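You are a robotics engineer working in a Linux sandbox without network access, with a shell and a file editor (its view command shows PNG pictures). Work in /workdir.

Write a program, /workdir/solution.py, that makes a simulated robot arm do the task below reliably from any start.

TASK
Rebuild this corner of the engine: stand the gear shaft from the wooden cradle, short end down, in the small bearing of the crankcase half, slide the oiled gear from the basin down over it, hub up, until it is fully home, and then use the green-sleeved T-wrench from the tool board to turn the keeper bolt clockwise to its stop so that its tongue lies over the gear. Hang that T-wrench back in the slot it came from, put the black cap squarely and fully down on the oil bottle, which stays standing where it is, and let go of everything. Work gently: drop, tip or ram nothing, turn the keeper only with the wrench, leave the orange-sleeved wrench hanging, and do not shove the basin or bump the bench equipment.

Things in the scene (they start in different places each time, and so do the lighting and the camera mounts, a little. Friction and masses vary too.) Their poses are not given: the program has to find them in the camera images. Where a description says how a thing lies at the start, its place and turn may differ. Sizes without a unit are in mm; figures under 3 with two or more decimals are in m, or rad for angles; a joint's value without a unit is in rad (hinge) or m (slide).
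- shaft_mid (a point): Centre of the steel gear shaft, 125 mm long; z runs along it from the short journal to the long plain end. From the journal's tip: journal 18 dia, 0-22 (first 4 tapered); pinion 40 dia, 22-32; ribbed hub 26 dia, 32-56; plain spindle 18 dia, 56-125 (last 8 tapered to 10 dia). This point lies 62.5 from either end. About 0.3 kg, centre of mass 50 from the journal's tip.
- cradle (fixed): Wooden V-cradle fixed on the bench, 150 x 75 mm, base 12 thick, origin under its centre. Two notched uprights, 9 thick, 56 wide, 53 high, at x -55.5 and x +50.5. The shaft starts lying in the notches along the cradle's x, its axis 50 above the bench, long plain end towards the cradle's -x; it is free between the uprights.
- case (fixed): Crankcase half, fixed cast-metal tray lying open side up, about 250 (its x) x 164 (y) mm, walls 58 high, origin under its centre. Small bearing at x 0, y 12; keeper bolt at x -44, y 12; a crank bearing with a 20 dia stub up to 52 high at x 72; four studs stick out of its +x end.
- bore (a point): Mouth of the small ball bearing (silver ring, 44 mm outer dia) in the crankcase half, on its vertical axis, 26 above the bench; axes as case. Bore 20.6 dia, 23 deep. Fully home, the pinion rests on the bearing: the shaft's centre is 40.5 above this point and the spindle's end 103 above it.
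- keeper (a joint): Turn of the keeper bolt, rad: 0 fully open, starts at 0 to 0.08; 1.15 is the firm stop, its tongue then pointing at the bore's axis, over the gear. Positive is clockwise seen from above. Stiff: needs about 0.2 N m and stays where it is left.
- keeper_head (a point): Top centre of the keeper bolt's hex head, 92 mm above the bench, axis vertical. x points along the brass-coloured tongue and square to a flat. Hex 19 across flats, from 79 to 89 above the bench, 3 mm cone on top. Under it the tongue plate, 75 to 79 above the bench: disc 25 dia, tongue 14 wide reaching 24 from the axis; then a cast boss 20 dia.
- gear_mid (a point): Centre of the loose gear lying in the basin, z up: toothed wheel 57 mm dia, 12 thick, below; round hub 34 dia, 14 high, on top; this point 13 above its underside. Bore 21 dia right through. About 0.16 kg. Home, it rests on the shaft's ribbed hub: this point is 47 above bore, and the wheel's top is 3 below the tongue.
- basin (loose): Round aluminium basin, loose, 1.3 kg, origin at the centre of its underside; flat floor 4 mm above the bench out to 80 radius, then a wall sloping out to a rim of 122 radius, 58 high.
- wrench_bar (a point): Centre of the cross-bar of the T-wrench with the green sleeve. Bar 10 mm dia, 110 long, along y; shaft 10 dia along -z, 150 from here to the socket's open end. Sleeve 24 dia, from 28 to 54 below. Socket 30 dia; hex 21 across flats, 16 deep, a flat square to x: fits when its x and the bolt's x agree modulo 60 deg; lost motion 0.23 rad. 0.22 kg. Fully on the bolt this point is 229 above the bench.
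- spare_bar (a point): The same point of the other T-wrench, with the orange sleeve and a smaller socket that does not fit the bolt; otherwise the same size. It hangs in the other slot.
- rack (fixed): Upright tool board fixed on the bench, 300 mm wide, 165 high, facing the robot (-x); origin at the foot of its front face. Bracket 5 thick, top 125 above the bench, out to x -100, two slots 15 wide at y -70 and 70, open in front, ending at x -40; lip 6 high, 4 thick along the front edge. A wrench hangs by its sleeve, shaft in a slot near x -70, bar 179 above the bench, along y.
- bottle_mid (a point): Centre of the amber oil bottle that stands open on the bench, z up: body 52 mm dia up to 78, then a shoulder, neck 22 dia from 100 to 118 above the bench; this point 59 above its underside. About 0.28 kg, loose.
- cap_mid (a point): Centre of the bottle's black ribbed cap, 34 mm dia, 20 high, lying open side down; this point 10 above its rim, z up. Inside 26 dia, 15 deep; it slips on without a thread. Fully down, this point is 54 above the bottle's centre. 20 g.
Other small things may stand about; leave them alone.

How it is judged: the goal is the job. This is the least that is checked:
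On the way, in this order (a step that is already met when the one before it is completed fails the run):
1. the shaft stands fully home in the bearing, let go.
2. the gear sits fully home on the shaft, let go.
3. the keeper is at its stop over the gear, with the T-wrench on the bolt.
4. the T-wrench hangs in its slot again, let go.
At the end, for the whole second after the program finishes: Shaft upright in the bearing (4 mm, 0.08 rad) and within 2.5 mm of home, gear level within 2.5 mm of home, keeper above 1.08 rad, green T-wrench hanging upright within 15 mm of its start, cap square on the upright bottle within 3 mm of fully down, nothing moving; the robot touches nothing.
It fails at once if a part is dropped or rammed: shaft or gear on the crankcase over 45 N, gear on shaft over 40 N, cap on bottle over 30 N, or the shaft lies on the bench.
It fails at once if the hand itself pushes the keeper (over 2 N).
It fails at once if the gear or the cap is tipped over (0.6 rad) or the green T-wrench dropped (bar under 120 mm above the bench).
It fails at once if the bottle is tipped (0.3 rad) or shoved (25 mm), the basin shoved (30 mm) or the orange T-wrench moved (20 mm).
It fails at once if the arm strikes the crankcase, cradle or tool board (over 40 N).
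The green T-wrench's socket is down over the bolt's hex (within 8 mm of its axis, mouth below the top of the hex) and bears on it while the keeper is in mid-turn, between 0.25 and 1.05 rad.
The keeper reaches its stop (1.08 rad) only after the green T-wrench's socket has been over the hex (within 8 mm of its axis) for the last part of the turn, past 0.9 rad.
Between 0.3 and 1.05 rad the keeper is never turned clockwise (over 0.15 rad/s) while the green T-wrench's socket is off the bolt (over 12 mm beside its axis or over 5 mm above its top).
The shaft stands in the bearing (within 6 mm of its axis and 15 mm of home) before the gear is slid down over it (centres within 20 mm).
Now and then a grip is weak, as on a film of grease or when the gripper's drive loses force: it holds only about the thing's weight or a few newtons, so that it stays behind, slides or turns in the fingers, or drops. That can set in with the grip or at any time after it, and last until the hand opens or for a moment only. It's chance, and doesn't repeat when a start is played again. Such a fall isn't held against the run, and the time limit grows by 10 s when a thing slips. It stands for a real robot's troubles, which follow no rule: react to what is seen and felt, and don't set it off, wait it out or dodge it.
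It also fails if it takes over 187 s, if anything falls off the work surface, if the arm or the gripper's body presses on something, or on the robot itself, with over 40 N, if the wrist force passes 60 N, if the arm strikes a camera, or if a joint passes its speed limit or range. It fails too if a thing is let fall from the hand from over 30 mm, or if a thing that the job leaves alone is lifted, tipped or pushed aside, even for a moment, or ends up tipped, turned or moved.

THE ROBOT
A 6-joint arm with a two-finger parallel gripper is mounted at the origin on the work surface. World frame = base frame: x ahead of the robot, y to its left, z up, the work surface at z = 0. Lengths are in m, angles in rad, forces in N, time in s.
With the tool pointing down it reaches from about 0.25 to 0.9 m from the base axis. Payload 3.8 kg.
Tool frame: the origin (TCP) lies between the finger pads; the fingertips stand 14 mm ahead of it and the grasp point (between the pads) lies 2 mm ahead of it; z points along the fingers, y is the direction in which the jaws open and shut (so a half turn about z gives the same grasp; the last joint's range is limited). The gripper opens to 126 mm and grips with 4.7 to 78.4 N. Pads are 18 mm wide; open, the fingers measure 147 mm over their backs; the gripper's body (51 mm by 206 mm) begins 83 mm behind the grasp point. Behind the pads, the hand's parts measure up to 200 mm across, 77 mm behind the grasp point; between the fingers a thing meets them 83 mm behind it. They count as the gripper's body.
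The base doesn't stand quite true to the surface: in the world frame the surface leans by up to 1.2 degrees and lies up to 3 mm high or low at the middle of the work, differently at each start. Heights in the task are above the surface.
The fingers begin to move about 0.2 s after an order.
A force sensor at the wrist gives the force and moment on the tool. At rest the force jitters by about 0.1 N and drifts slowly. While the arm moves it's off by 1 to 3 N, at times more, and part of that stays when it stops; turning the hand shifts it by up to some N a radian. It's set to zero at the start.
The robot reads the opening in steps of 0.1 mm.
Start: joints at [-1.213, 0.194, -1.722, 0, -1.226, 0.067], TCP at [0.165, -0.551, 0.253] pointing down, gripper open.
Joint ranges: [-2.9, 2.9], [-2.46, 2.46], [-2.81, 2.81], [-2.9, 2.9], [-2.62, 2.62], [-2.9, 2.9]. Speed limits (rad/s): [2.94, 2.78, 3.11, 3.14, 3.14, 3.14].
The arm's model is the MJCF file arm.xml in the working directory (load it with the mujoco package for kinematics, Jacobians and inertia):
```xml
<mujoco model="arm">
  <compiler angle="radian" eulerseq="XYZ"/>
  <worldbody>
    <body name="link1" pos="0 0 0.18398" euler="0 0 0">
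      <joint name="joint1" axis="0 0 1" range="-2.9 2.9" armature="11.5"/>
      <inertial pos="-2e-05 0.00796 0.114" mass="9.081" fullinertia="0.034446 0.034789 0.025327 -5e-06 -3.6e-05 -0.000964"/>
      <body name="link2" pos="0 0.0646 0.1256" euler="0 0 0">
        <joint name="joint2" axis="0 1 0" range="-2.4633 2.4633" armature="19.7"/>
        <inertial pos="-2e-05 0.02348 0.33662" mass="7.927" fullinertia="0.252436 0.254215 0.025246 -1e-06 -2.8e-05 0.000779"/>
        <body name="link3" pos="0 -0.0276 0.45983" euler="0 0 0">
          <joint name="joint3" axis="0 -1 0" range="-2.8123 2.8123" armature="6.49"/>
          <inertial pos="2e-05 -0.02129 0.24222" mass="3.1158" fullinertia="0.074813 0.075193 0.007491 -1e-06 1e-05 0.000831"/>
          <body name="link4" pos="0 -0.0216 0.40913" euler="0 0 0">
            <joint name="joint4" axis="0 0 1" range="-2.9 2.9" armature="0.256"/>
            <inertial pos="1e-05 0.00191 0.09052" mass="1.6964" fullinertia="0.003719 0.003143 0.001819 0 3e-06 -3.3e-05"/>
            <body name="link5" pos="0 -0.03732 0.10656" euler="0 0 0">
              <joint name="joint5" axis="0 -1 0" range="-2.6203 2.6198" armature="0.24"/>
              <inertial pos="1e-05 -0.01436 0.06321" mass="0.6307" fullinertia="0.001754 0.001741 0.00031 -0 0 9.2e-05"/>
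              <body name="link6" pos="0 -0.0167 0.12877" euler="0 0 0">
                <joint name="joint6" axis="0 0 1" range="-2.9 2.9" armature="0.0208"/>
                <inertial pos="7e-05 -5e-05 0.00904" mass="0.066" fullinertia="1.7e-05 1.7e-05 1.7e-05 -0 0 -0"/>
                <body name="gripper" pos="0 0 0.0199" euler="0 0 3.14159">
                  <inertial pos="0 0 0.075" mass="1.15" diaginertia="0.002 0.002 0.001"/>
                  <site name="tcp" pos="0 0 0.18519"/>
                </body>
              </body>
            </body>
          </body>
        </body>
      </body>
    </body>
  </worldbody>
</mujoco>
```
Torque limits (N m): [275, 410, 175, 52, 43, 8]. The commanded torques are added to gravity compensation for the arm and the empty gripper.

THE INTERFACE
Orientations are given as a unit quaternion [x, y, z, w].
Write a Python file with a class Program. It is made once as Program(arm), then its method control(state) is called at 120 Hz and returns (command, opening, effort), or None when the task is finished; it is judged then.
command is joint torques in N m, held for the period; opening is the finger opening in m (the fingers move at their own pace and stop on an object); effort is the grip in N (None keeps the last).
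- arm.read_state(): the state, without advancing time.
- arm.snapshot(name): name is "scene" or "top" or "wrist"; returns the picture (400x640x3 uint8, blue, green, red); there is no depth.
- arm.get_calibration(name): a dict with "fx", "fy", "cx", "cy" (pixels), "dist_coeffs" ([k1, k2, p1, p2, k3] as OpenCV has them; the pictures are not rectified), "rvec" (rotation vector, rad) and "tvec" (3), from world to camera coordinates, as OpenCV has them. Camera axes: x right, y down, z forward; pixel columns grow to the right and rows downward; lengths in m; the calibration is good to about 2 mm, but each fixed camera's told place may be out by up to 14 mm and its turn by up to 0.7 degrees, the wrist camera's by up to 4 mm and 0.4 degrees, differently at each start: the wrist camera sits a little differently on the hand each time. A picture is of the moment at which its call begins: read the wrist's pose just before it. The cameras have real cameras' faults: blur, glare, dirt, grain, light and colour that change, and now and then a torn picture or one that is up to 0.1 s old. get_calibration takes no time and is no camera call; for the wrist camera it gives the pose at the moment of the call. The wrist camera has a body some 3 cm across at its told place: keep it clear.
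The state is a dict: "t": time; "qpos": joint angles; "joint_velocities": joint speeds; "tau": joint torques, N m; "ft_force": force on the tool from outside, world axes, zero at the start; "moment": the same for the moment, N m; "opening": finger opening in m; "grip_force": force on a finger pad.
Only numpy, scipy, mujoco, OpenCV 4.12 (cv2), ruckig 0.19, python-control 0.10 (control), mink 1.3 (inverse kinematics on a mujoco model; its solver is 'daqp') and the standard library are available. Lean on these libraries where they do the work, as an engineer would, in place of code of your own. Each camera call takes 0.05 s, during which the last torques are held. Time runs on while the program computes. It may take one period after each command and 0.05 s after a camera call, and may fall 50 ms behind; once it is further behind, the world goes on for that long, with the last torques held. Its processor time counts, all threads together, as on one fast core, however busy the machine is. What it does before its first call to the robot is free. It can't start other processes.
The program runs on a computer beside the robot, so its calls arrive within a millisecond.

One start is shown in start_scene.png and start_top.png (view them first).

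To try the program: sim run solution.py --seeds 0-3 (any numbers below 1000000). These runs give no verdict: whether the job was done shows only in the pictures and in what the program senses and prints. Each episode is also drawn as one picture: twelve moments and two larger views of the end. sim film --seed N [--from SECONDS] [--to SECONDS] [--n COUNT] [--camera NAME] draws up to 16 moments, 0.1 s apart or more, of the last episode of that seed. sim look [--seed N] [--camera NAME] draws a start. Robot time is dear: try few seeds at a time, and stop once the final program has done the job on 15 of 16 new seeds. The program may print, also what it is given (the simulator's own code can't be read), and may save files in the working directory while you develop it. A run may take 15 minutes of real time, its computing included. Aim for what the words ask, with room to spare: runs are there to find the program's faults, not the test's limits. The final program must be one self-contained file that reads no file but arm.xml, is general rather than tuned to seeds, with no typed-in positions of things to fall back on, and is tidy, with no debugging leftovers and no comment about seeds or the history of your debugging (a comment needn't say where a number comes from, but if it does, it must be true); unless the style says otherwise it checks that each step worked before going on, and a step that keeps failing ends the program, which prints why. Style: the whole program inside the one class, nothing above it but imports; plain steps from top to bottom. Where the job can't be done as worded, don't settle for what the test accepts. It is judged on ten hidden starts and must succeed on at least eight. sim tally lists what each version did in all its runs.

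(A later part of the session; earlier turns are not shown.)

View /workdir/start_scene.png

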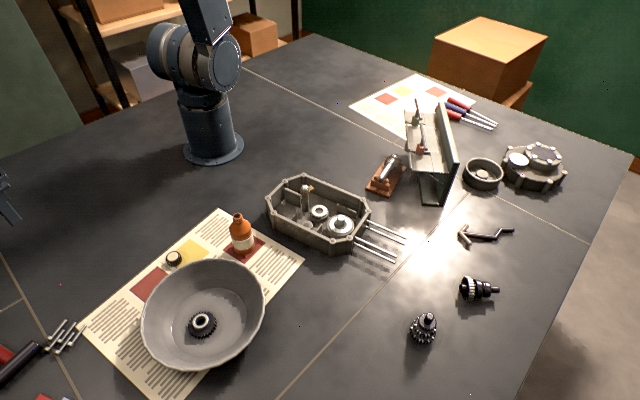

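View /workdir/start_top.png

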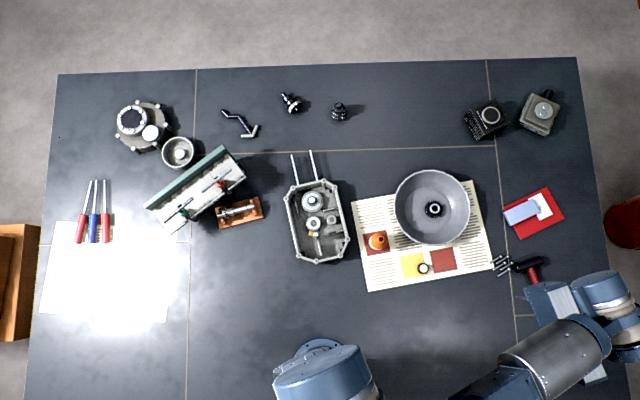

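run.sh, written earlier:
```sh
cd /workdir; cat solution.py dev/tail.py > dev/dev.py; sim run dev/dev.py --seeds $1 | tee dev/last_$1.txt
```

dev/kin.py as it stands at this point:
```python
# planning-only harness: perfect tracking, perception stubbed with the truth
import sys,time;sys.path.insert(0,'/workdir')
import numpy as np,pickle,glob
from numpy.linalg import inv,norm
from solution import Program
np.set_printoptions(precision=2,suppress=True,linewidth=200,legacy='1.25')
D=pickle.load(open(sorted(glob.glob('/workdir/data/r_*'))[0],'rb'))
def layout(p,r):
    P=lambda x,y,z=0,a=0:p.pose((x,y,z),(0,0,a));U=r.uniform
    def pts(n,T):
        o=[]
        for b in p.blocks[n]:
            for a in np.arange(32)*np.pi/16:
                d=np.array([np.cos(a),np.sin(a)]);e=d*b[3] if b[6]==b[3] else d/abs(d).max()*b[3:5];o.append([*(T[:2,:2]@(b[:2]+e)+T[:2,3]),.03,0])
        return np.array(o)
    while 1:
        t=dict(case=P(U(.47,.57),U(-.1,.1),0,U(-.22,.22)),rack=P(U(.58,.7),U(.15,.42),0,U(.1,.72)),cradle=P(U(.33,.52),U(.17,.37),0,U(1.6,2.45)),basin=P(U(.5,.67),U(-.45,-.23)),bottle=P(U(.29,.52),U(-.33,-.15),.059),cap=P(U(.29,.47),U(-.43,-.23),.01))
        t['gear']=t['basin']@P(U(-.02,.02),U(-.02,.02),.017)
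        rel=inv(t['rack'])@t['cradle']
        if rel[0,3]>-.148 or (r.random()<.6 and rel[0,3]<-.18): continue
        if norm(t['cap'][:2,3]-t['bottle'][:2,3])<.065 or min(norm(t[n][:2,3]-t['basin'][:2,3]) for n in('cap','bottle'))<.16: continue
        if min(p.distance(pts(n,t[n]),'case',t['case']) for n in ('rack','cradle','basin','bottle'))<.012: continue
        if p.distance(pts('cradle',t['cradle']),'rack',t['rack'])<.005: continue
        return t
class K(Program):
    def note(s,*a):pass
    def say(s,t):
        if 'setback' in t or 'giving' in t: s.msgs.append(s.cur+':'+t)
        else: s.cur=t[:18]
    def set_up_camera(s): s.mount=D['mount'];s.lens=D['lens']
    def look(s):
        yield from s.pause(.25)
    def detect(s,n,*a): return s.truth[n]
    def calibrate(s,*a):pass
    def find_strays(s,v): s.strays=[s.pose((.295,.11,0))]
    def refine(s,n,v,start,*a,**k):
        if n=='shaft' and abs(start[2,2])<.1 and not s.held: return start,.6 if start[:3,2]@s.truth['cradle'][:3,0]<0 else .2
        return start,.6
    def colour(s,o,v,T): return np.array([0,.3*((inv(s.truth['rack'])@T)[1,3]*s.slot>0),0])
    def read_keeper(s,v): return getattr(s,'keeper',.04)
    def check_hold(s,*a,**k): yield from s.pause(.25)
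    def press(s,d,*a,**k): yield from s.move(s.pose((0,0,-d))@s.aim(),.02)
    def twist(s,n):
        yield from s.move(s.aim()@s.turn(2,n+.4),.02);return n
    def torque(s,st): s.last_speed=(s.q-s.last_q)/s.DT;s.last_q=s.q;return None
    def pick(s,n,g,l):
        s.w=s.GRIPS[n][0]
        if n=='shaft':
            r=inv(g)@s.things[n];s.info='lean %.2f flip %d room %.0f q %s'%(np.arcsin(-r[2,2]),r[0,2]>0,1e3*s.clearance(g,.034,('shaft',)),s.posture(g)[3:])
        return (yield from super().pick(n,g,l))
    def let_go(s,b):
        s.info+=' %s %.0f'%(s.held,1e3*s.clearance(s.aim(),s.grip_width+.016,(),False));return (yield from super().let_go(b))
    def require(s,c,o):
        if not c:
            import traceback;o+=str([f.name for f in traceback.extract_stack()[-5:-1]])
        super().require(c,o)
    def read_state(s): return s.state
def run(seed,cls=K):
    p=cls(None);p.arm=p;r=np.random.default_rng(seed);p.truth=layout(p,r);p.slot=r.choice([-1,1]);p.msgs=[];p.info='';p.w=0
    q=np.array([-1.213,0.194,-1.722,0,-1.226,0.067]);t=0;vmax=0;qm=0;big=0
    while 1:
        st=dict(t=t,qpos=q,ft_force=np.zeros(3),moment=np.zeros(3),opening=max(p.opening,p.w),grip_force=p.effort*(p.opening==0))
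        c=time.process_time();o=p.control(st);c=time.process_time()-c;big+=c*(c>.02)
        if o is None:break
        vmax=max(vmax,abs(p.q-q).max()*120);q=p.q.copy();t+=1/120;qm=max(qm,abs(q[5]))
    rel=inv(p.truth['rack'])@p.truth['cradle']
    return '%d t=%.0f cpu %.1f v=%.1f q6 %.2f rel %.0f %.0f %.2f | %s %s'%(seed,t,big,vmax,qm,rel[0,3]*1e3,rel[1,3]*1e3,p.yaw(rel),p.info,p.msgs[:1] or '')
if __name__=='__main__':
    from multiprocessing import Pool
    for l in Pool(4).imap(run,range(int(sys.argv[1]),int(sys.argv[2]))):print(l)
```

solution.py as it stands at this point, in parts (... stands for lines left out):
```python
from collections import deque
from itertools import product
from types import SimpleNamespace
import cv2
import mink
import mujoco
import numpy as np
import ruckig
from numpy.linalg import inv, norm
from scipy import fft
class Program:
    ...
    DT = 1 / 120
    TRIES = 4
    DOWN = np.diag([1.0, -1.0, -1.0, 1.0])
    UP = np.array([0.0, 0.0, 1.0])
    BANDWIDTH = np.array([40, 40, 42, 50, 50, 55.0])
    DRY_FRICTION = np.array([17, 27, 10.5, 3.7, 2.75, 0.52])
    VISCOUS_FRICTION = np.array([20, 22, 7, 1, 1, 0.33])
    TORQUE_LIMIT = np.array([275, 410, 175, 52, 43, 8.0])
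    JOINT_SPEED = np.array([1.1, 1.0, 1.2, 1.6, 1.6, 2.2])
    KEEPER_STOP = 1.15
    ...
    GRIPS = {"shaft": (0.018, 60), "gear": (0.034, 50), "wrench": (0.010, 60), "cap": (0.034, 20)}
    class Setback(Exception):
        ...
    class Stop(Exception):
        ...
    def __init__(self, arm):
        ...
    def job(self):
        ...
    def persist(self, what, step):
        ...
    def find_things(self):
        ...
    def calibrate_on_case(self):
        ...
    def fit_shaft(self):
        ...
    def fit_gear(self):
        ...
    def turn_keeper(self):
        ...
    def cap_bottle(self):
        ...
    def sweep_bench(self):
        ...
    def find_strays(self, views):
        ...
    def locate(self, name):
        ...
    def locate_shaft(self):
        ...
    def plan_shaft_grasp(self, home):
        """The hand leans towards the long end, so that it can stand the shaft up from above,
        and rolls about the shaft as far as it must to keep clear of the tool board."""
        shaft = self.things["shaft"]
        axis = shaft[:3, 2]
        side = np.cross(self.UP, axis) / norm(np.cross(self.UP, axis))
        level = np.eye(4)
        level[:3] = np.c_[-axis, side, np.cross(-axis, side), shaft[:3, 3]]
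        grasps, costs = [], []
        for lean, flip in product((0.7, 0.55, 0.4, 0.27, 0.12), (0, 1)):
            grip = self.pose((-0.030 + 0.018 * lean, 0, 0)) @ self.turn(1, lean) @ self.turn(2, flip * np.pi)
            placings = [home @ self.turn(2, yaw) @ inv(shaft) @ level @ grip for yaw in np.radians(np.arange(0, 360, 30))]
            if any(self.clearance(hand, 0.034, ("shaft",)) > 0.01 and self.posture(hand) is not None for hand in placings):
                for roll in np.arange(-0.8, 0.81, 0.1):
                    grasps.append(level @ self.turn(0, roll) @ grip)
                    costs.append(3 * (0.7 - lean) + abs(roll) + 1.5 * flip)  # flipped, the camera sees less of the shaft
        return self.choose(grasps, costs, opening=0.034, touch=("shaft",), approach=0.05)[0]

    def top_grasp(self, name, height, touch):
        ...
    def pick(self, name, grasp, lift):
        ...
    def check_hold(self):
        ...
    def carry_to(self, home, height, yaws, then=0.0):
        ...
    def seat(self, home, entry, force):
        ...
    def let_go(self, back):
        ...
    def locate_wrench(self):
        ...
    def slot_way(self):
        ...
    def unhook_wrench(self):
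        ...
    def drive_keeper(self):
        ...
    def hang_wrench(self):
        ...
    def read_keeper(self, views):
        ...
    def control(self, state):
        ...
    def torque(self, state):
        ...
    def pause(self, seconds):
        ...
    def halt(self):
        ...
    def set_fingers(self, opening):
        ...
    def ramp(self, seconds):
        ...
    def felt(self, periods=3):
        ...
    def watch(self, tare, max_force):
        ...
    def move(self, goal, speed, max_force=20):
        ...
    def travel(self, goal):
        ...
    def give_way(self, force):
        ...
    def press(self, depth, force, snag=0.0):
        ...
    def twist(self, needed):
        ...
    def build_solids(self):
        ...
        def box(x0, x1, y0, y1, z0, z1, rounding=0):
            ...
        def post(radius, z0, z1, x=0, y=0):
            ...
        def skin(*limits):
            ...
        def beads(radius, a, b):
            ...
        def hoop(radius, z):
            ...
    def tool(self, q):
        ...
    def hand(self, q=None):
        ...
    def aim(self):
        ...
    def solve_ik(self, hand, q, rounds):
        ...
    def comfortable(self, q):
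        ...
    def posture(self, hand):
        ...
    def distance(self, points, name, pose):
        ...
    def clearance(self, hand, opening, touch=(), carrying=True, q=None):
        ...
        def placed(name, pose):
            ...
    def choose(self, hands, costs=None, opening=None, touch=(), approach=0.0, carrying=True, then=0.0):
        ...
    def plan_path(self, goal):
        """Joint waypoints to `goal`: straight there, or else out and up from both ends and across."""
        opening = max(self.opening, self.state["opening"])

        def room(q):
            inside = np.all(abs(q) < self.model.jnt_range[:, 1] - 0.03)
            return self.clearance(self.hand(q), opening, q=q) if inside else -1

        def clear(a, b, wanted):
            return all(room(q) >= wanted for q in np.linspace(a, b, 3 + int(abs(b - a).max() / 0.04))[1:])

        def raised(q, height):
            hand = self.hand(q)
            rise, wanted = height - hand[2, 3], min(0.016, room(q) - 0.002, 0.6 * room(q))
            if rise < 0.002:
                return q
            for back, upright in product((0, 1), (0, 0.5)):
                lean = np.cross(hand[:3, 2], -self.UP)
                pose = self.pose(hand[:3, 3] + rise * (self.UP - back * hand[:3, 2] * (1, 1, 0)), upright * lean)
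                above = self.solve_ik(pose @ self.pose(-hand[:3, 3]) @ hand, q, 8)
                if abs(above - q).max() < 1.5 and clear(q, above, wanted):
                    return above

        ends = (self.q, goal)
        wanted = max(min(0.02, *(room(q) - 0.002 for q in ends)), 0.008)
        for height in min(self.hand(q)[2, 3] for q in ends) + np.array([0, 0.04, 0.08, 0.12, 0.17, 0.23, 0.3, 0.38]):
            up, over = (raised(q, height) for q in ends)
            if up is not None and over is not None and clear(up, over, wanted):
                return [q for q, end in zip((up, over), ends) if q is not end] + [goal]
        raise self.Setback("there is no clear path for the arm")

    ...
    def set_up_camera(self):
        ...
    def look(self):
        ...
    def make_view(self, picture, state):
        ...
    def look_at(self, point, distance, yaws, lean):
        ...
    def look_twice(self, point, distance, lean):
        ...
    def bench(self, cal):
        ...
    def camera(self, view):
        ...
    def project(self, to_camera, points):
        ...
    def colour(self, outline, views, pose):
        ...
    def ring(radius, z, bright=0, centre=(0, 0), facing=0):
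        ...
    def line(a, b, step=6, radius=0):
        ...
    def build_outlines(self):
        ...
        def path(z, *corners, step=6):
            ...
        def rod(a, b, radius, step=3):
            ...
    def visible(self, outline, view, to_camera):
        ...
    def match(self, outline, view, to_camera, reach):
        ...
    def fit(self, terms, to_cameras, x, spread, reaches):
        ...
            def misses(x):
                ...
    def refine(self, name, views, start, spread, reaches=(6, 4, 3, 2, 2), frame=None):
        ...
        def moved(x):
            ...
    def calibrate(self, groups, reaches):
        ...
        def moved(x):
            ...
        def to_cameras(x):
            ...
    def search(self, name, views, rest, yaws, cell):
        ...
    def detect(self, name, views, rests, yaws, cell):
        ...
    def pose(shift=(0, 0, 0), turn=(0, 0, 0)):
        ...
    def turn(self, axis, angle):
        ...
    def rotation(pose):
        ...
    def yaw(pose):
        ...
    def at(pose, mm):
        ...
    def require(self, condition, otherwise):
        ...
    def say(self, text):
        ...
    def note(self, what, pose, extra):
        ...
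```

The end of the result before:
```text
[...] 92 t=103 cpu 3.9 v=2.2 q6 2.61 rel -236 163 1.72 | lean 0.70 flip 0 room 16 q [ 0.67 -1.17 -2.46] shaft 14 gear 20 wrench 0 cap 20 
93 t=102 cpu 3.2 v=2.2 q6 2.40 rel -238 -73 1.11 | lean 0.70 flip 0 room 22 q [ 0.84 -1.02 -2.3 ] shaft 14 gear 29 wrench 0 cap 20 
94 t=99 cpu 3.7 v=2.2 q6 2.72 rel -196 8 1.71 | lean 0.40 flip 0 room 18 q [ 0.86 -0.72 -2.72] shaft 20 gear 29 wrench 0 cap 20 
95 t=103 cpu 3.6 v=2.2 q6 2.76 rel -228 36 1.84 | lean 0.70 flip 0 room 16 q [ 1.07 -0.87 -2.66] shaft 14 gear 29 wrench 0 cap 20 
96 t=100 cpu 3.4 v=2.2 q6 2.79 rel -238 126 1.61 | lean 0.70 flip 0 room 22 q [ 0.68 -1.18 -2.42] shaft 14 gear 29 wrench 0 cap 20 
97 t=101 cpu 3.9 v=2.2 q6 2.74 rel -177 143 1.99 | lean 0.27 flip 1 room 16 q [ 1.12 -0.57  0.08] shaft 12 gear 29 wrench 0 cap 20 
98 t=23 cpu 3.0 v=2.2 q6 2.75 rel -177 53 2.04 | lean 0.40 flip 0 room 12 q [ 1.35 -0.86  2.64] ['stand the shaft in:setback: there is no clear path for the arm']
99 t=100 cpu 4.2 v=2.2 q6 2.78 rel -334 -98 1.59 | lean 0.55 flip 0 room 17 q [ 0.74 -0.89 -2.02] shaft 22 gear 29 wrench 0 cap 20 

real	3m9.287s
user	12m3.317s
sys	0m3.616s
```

```bash
cd /workdir; python - <<'E'
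s=open('solution.py').read()
def cut(a,b,new):
    global s
    i=s.index(a);j=s.index(b,i);s=s[:i]+new+s[j:]
cut("            for back, upright in product","        ends = (self.q, goal)",'''            lifts = (self.pose(rise * (self.UP - back * hand[:3, 2] * (1, 1, 0))) for back in (0, 1))
            from_shoulder = q - np.array([0, rise / norm(hand[:2, 3]), 0, 0, 0, 0])
            for above in (*(self.solve_ik(lift @ hand, q, 8) for lift in lifts), from_shoulder):
                if abs(above - q).max() < 1.2 and clear(q, above, wanted):
                    return above

''')
cut("            if any(self.clearance(hand, 0.034","        return self.choose(grasps, costs, opening=0.034",'''            rooms = sorted(((self.clearance(hand, 0.034, ("shaft",)), hand) for hand in placings), key=lambda pair: -pair[0])
            room = next((room for room, hand in rooms if self.posture(hand) is not None), 0)
            for roll in np.arange(-0.8, 0.81, 0.1) if room > 0.005 else ():
                grasps.append(level @ self.turn(0, roll) @ grip)
                # Flipped, the camera sees less of the shaft.
                costs.append(3 * (0.7 - lean) + abs(roll) + 1.5 * flip + 250 * max(0.014 - room, 0))
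''')
open('solution.py','w').write(s)
t=open('dev/kin.py').read()
t=t.replace("range(int(sys.argv[1]),int(sys.argv[2]))","eval(sys.argv[1])")
open('dev/kin.py','w').write(t)
E
export OMP_NUM_THREADS=1 OPENBLAS_NUM_THREADS=1; python dev/kin.py [5,9,20,23,24,26,29,38,41,54,56,67,68,87,88,98] | cut -c1-230;  time bash dev/run.sh 10-15 | grep -v "detect\|cal \["
```

```text
5 t=102 cpu 3.7 v=2.2 q6 2.66 rel -203 115 2.11 | lean 0.27 flip 0 room 21 q [ 0.72 -0.6  -2.52] shaft 6 gear 29 wrench 0 cap 20 
9 t=103 cpu 4.1 v=2.2 q6 2.82 rel -167 -42 1.67 | lean 0.12 flip 1 room 7 q [ 0.58 -0.47  0.69] shaft 18 gear 29 wrench 0 cap 20 
20 t=104 cpu 4.6 v=2.2 q6 2.76 rel -192 224 1.46 | lean 0.40 flip 0 room 5 q [ 0.69 -0.71 -2.32] shaft 17 gear 29 wrench 0 cap 20 
23 t=103 cpu 5.2 v=2.2 q6 2.70 rel -195 52 1.59 | lean 0.40 flip 0 room 5 q [ 0.65 -0.78 -2.38] shaft 20 gear 29 wrench 0 cap 20 
24 t=100 cpu 3.9 v=2.2 q6 2.73 rel -153 45 2.20 | lean 0.12 flip 1 room 12 q [ 1.74 -0.5  -0.61] shaft 4 gear 29 wrench 0 cap 20 
26 t=105 cpu 4.8 v=2.2 q6 2.77 rel -166 16 2.06 | lean 0.40 flip 0 room 12 q [ 1.72 -0.66  2.62] shaft 18 gear 29 wrench 0 cap 20 
29 t=24 cpu 2.8 v=2.2 q6 2.80 rel -157 -118 2.20 | lean 0.40 flip 0 room 12 q [ 1.22 -0.95  2.64] ['stand the shaft in:setback: there is no clear path for the arm']
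38 t=109 cpu 5.1 v=2.2 q6 2.75 rel -154 55 1.61 | lean 0.55 flip 0 room 6 q [ 1.52 -0.87  2.63] shaft 22 gear 29 wrench 0 cap 20 
41 t=106 cpu 5.1 v=2.2 q6 2.80 rel -166 -89 2.10 | lean 0.40 flip 0 room 12 q [ 1.31 -0.88  2.71] shaft 16 gear 29 wrench 0 cap 20 
54 t=101 cpu 4.4 v=2.2 q6 2.80 rel -166 89 1.65 | lean 0.40 flip 0 room 12 q [ 1.37 -0.84  2.7 ] shaft 16 gear 29 wrench 0 cap 20 
56 t=101 cpu 3.9 v=2.2 q6 2.74 rel -155 -40 1.55 | lean 0.12 flip 1 room 3 q [ 0.76 -0.32  0.66] shaft 18 gear 29 wrench 0 cap 20 
67 t=105 cpu 3.8 v=2.2 q6 2.74 rel -177 -6 1.83 | lean 0.27 flip 0 room 12 q [ 0.92 -0.53 -2.73] shaft 7 gear 29 wrench 0 cap 20 
68 t=103 cpu 5.3 v=2.2 q6 2.77 rel -170 -123 1.93 | lean 0.27 flip 0 room 10 q [ 0.7  -0.74 -2.77] shaft 6 gear 29 wrench 0 cap 20 
87 t=106 cpu 3.4 v=2.2 q6 2.77 rel -171 11 2.12 | lean 0.40 flip 0 room 12 q [ 1.37 -0.85  2.66] shaft 18 gear 29 wrench 0 cap 20 
88 t=23 cpu 1.3 v=2.2 q6 2.79 rel -163 106 1.63 | lean 0.12 flip 0 room 16 q [ 0.85 -0.43 -2.79] ["stand the shaft in:setback: there is no clear pose for the hand['persist', 'fit_shaft', 'carry_to', 'choose']"]
98 t=105 cpu 3.5 v=2.2 q6 2.75 rel -177 53 2.04 | lean 0.40 flip 0 room 12 q [ 1.35 -0.86  2.64] shaft 18 gear 29 wrench 0 cap 20 
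seed 10: ran (116.64 s, 4.29 s of it while the program computed)
  peaks (forces smoothed over 0.04 s; joint_speed as a share of its limit): {'wrist_N': 6.27, 'joint_speed': 0.7}
  printed:
       0.0 s  find the things
       5.9 s  calibrate on the crankcase
      16.7 s      keeper [0.1 0.2 0. ] [0.0, 0.0, 1.105] (0.799 0.045)
      16.7 s      stray [301.1 102.1   0. ] [0.0, 0.0, 0.0] (140 361)
      16.7 s  stand the shaft in the bearing
      20.8 s      shaft [ 1.5  0.3 50.1] [-0.001, -1.571, -0.001] (0.529 0.297)
      25.7 s      grip [17.2  0.  10.6] [-2.591, -0.391, 1.451] (0.017 60.000)
      26.7 s      hold [ 0.7 -0.  -0.5] [0.0, -0.041, -0.0] 0.529
      31.7 s      hold [ 0.7  0.  -0.5] [0.0, -0.02, 0.0] 0.618
      35.7 s      seat [0.1 0.1 0.6] [0.0, 0.0, -0.786] 0j
      41.6 s      shaft home [ 0.6 -0.   0.2] [0.0, 0.0, 0.0] 0.547
      41.6 s  slide the gear home
      44.1 s      gear [ 1.8 -2.6  0.1] [0.0, 0.0, 0.0] 0.653
      47.1 s      grip [ 0.2  0.  15.6] [-2.901, -1.203, 0.001] (0.032 49.999)
      48.1 s      hold [ 0.5 -0.  -1.2] [0.0, 0.029, 0.0] 0.516
      51.2 s      hold [ 0.5 -0.  -1.4] [0.0, 0.02, 0.0] 0.493
      56.2 s      seat [ 0.  -0.1  0.2] [-0.0, -0.0, -0.786] 0j
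      61.3 s      gear home [-0.3 -0.3 -0.5] [0.0, 0.0, 0.0] 0.374
      61.3 s  turn the keeper and hang up the wrench
      65.4 s      wrench [-69.9 -70.4 179.6] [0.0, 0.0, 0.027] (0.713 (0.037 -0.049))
      68.6 s      grip [ 0.2  0.  -5.9] [-2.221, -2.221, 0.0] (0.009 60.000)
      69.5 s      hold [-0.5 -0.1 -0.4] [0.0, -0.032, 0.0] 0.620
      74.3 s      hold [-0.8 -0.1  0.5] [0.0, -0.013, 0.0] 0.586
      77.6 s      seat [ 0.  -0.1  0.6] [-0.0, -0.0, -1.047] 0j
      81.8 s      twist [0. 0. 0.] [0.0, 0.0, 0.0] (1.477 0.289 1.105 0.222 0.282)
      86.1 s      hold [-0.9 -0.1 -0.2] [-0.0, -0.034, 0.0] 0.522
      90.8 s      hung [-0.1 -0.2 -0. ] [-0.0, 0.0, -0.0] 0
      92.6 s      wrench home [-0.  -0.4 -0.1] [0.0, 0.0, 0.003] 0.630
      95.6 s      keeper [ 0.2 -0.   0. ] [0.0, 0.0, -0.009] (0.912 1.159)
      95.6 s  cap the bottle
      98.4 s      bottle [ 0.2 -0.3 -0.5] [0.0, 0.0, 0.0] 0.527
     100.6 s      cap [ 1.4 -2.5  0. ] [0.0, 0.0, 0.0] 0.776
     103.8 s      grip [0.1 0.  8. ] [0.409, -3.115, -0.0] (0.034 20.000)
     104.8 s      hold [-0.2 -0.   0.4] [-0.0, 0.044, -0.0] 0.751
     107.8 s      hold [-0.2  0.  -0.5] [0.0, -0.016, -0.0] 0.673
     110.8 s      seat [0.1 0.1 0.5] [0.0, -0.0, -0.0] 0j
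     114.9 s      cap home [0.3 0.2 0.5] [0.0, 0.0, 0.0] 0.618
     115.3 s  finished
    saved /workdir/data/r_224856455.pkl
seed 11: ran (44.66 s, 4.64 s of it while the program computed)
  peaks (forces smoothed over 0.04 s; joint_speed as a share of its limit): {'wrist_N': 6.19, 'joint_speed': 0.7}
  printed:
       0.0 s  find the things
       5.9 s  calibrate on the crankcase
      16.7 s      keeper [0.  0.1 0. ] [0.0, 0.0, 1.135] (0.799 0.015)
      16.7 s      stray [299.7 109.1   0. ] [0.0, 0.0, 0.0] (168 406)
      16.7 s  stand the shaft in the bearing
      20.9 s      shaft [ 0.4  0.1 50. ] [-0.001, -1.57, -0.001] (0.538 0.304)
      25.1 s      grip [-21.1   0.    8.9] [-0.588, 1.903, -0.391] (0.017 60.002)
      26.0 s      hold [-0.5 -0.1 -0.6] [-0.0, 0.066, -0.0] 0.209
      31.7 s      hold [ 0.  -0.1 -1.3] [-0.0, -0.005, 0.0] 0.118
      31.7 s  setback: the shaft is not seen in the fingers
      32.0 s  stand the shaft in the bearing
      32.5 s      hold [-0.  -0.1 -1.3] [0.0, -0.007, 0.0] 0.113
      32.5 s  setback: the shaft is not seen in the fingers
      32.7 s  stand the shaft in the bearing
      33.2 s      hold [ 0.  -0.2 -1.4] [-0.0, -0.006, 0.0] 0.117
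      33.2 s  setback: the shaft is not seen in the fingers
      33.5 s  stand the shaft in the bearing
      34.0 s      hold [ 0.  -0.1 -1.3] [-0.0, -0.005, 0.0] 0.116
      34.0 s  setback: the shaft is not seen in the fingers
      34.2 s  STOP could not stand the shaft in the bearing: the shaft is not seen in the fingers
    saved /workdir/data/r_224694857.pkl
seed 12: ran (62.57 s, 4.75 s of it while the program computed)
  peaks (forces smoothed over 0.04 s; joint_speed as a share of its limit): {'wrist_N': 4.51, 'joint_speed': 0.7}
  printed:
       0.0 s  find the things
       5.9 s  calibrate on the crankcase
      16.8 s      keeper [-0.   0.2  0. ] [0.0, 0.0, 1.119] (0.728 0.031)
      16.8 s      stray [296.7 108.1   0. ] [0.0, 0.0, 0.0] (140 318)
      16.8 s  stand the shaft in the bearing
      20.8 s      shaft [ 1.3  0.2 50.1] [-0.0, -1.57, -0.0] (0.618 0.253)
      24.9 s      grip [-27.7   0.    3.4] [-0.422, 1.652, -0.374] (0.017 60.001)
      25.8 s      hold [-0.4 -0.1 -0.4] [0.0, 0.049, 0.0] 0.181
      27.8 s  setback: the shaft is not seen in the fingers
      27.9 s  stand the shaft in the bearing
      30.8 s      shaft [ 0.8  0.2 50.1] [-0.001, -1.57, -0.001] (0.628 0.303)
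      34.7 s      grip [-27.7   0.    3.4] [-0.422, 1.652, -0.374] (0.017 60.001)
      35.7 s      hold [-0.3 -0.   0.2] [-0.0, 0.01, -0.0] 0.198
      37.6 s  setback: the shaft is not seen in the fingers
      37.8 s  stand the shaft in the bearing
      40.7 s      shaft [ 0.2  0.2 50. ] [-0.0, -1.571, -0.0] (0.616 0.261)
      44.6 s      grip [-27.7   0.    3.4] [-0.422, 1.652, -0.374] (0.017 60.002)
      45.5 s      hold [-0.3 -0.   0.2] [-0.0, 0.008, 0.0] 0.202
      51.1 s      hold [-0.4 -0.   0.8] [-0.0, -0.007, 0.0] 0.162
      51.1 s  setback: the shaft is not seen in the fingers
      51.4 s  stand the shaft in the bearing
      51.9 s      hold [-0.4 -0.   0.8] [-0.0, -0.006, 0.0] 0.161
      51.9 s  setback: the shaft is not seen in the fingers
      52.1 s  STOP could not stand the shaft in the bearing: the shaft is not seen in the fingers
    saved /workdir/data/r_224717150.pkl
seed 13: ran (69.18 s, 5.63 s of it while the program computed)
  peaks (forces smoothed over 0.04 s; joint_speed as a share of its limit): {'wrist_N': 6.44, 'joint_speed': 0.7}
  printed:
       0.0 s  find the things
       5.9 s  calibrate on the crankcase
      17.1 s      keeper [-0.   0.1  0. ] [0.0, 0.0, 1.14] (0.807 0.010)
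      17.1 s      stray [300.1 106.3   0. ] [0.0, 0.0, 0.0] (143 400)
      17.1 s  stand the shaft in the bearing
      21.1 s      shaft [ 1.6  0.  50. ] [-0.001, -1.57, -0.001] (0.552 0.325)
      25.4 s      grip [-27.7   0.    3.4] [-0.672, 1.591, -0.597] (0.017 60.004)
      26.3 s      hold [-0.4 -0.  -0.3] [0.0, 0.002, -0.0] 0.185
      28.3 s  setback: the shaft is not seen in the fingers
      28.4 s  stand the shaft in the bearing
      31.3 s      shaft [ 1.4  0.1 50. ] [-0.001, -1.571, -0.001] (0.595 0.276)
      35.6 s      grip [-27.7   0.    3.4] [-0.672, 1.591, -0.597] (0.017 60.003)
      36.5 s      hold [-0.  -0.1 -0.9] [-0.0, -0.0, -0.0] 0.190
      38.5 s  setback: the shaft is not seen in the fingers
      38.6 s  stand the shaft in the bearing
      41.5 s      shaft [ 0.8  0.  50. ] [-0.002, -1.571, -0.002] (0.586 0.341)
      45.8 s      grip [-27.7   0.    3.4] [-0.673, 1.59, -0.597] (0.017 60.002)
      46.8 s      hold [ 0.1 -0.1 -0.9] [0.0, 0.006, 0.0] 0.179
      48.7 s  setback: the shaft is not seen in the fingers
      48.9 s  stand the shaft in the bearing
      51.7 s      shaft [ 0.2  0.  50. ] [-0.001, -1.571, -0.001] (0.577 0.312)
      56.0 s      grip [-27.7   0.    3.4] [-0.673, 1.59, -0.597] (0.017 60.004)
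      57.0 s      hold [-0.  -0.1 -0.2] [0.0, 0.009, -0.0] 0.190
      58.9 s  setback: the shaft is not seen in the fingers
      59.1 s  STOP could not stand the shaft in the bearing: the shaft is not seen in the fingers
    saved /workdir/data/r_224727976.pkl
seed 14: ran (115.07 s, 4.75 s of it while the program computed)
  peaks (forces smoothed over 0.04 s; joint_speed as a share of its limit): {'wrist_N': 6.44, 'joint_speed': 0.7}
  printed:
       0.0 s  find the things
       5.9 s  calibrate on the crankcase
      16.6 s      keeper [-0.   0.1  0. ] [0.0, 0.0, 1.097] (0.815 0.053)
      16.6 s      stray [300.1 105.    0. ] [0.0, 0.0, 0.0] (153 443)
      16.6 s  stand the shaft in the bearing
      19.9 s      shaft [ 0.3  0.1 50.1] [0.0, -1.571, 0.0] (0.571 0.336)
      24.4 s      grip [21.   0.   8.9] [-2.129, -0.9, 1.411] (0.017 59.998)
      25.3 s      hold [ 0.2 -0.  -0.6] [-0.0, -0.021, 0.0] 0.614
      30.5 s      hold [ 0.2  0.2 -2.8] [-0.0, -0.018, 0.0] 0.574
      34.5 s      seat [0.  0.1 0.5] [-0.001, 0.0, -1.31] 0j
      40.3 s      shaft home [ 0.3 -0.1  0.3] [0.0, 0.0, 0.0] 0.522
      40.3 s  slide the gear home
      43.3 s      gear [1.2 1.  0.3] [0.0, 0.0, 0.0] 0.661
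      46.2 s      grip [-0.1  0.  15.6] [-1.912, 2.492, -0.0] (0.033 50.000)
      47.2 s      hold [ 0.7  0.1 -1.6] [0.0, 0.0, 0.0] 0.713
      50.4 s      hold [ 0.9  0.1 -0.8] [-0.0, -0.027, -0.0] 0.446
      55.5 s      seat [0.  0.1 0.2] [0.0, -0.0, 1.833] 0j
      59.9 s      gear home [ 0.1 -0.1 -0.3] [0.0, 0.0, 0.0] 0.386
      59.9 s  turn the keeper and hang up the wrench
      64.5 s      wrench [-71.1 -70.1 179.7] [0.0, 0.0, 0.086] (0.720 (0.031 -0.037))
      67.7 s      grip [-0.2  0.  -5.9] [2.222, 2.221, 0.001] (0.009 60.000)
      68.6 s      hold [-0.3 -0.1  0.2] [-0.0, -0.021, -0.0] 0.606
      73.7 s      hold [ 0.4 -0.1 -0.6] [0.0, -0.0, -0.0] 0.528
      77.0 s      seat [-0.  -0.1  0.6] [-0.0, -0.0, -2.094] 0j
      81.2 s      twist [0. 0. 0.] [0.0, 0.0, 0.0] (1.471 0.293 1.097 0.203 0.262)
      85.7 s      hold [-0.   0.   0.4] [-0.0, -0.031, 0.0] 0.574
      90.3 s      hung [ 0.1  0.1 -0. ] [0.0, -0.0, -0.0] 0
      92.1 s      wrench home [ 0.1  0.4 -0.2] [0.0, 0.0, 0.002] 0.682
      95.0 s      keeper [ 0.1 -0.   0. ] [0.0, 0.0, -0.012] (0.927 1.162)
      95.0 s  cap the bottle
      97.3 s      bottle [-0.  -0.1 -0.5] [0.0, 0.0, 0.0] 0.548
      99.6 s      cap [1.2 1.  0.1] [0.0, 0.0, 0.0] 0.807
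     102.9 s      grip [-0.3  0.   8. ] [2.492, 1.912, 0.001] (0.033 20.000)
     103.8 s      hold [-0.   0.  -0.1] [-0.0, 0.006, -0.0] 0.662
     106.3 s      hold [0.  0.  0.4] [0.0, 0.031, -0.0] 0.639
     109.3 s      seat [0.1 0.1 0.5] [0.0, -0.0, 0.349] 0j
     113.3 s      cap home [0.  0.2 0.8] [0.0, 0.0, 0.0] 0.593
     113.8 s  finished
    saved /workdir/data/r_224991449.pkl
seed 15: ran (68.58 s, 4.54 s of it while the program computed)
  peaks (forces smoothed over 0.04 s; joint_speed as a share of its limit): {'wrist_N': 3.35, 'joint_speed': 0.7}
  printed:
       0.0 s  find the things
       5.9 s  calibrate on the crankcase
      16.7 s      keeper [-0.   0.1  0. ] [0.0, 0.0, 1.099] (0.734 0.051)
      16.7 s      stray [299.6 103.4   0. ] [0.0, 0.0, 0.0] (132 387)
      16.7 s  stand the shaft in the bearing
      20.5 s      shaft [ 1.7  0.1 50.1] [0.001, -1.571, 0.001] (0.595 0.254)
      24.4 s      grip [-27.6   0.    3.4] [-0.506, 1.635, -0.448] (0.017 60.001)
      25.3 s      hold [-0.   0.  -0.5] [-0.0, 0.013, 0.0] 0.193
      27.2 s  setback: the shaft is not seen in the fingers
      27.4 s  stand the shaft in the bearing
      30.5 s      shaft [ 0.9  0.1 50. ] [0.001, -1.571, 0.001] (0.617 0.260)
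      34.6 s      grip [-27.6   0.    3.3] [-0.506, 1.635, -0.448] (0.017 60.001)
      35.6 s      hold [-0.2  0.  -0.6] [0.0, 0.013, 0.0] 0.184
      37.5 s  setback: the shaft is not seen in the fingers
      37.7 s  stand the shaft in the bearing
      40.7 s      shaft [ 0.2  0.  50. ] [0.001, -1.571, 0.001] (0.616 0.256)
      44.9 s      grip [-27.6   0.    3.3] [-0.506, 1.635, -0.448] (0.017 60.001)
      45.8 s      hold [-0.2  0.  -0.6] [0.0, 0.013, -0.0] 0.193
      47.8 s  setback: the shaft is not seen in the fingers
      47.9 s  stand the shaft in the bearing
      51.0 s      shaft [-0.7  0.1 50. ] [0.001, -1.571, 0.001] (0.593 0.253)
      55.2 s      grip [-27.6   0.    3.4] [-0.506, 1.635, -0.448] (0.017 60.001)
      56.1 s      hold [-0.6 -0.1 -0.5] [0.0, 0.036, 0.0] 0.140
      58.1 s  setback: the shaft is not seen in the fingers
      58.2 s  STOP could not stand the shaft in the bearing: the shaft is not seen in the fingers
    saved /workdir/data/r_224901847.pkl
seed 10 drawn, picture: /workdir/pics/film_29_10.png
seed 11 drawn, picture: /workdir/pics/film_29_11.png
seed 12 drawn, picture: /workdir/pics/film_29_12.png
seed 13 drawn, picture: /workdir/pics/film_29_13.png
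seed 14 drawn, picture: /workdir/pics/film_29_14.png
seed 15 drawn, picture: /workdir/pics/film_29_15.png
6 run

real	6m49.742s
user	0m0.057s
sys	0m0.012s
```

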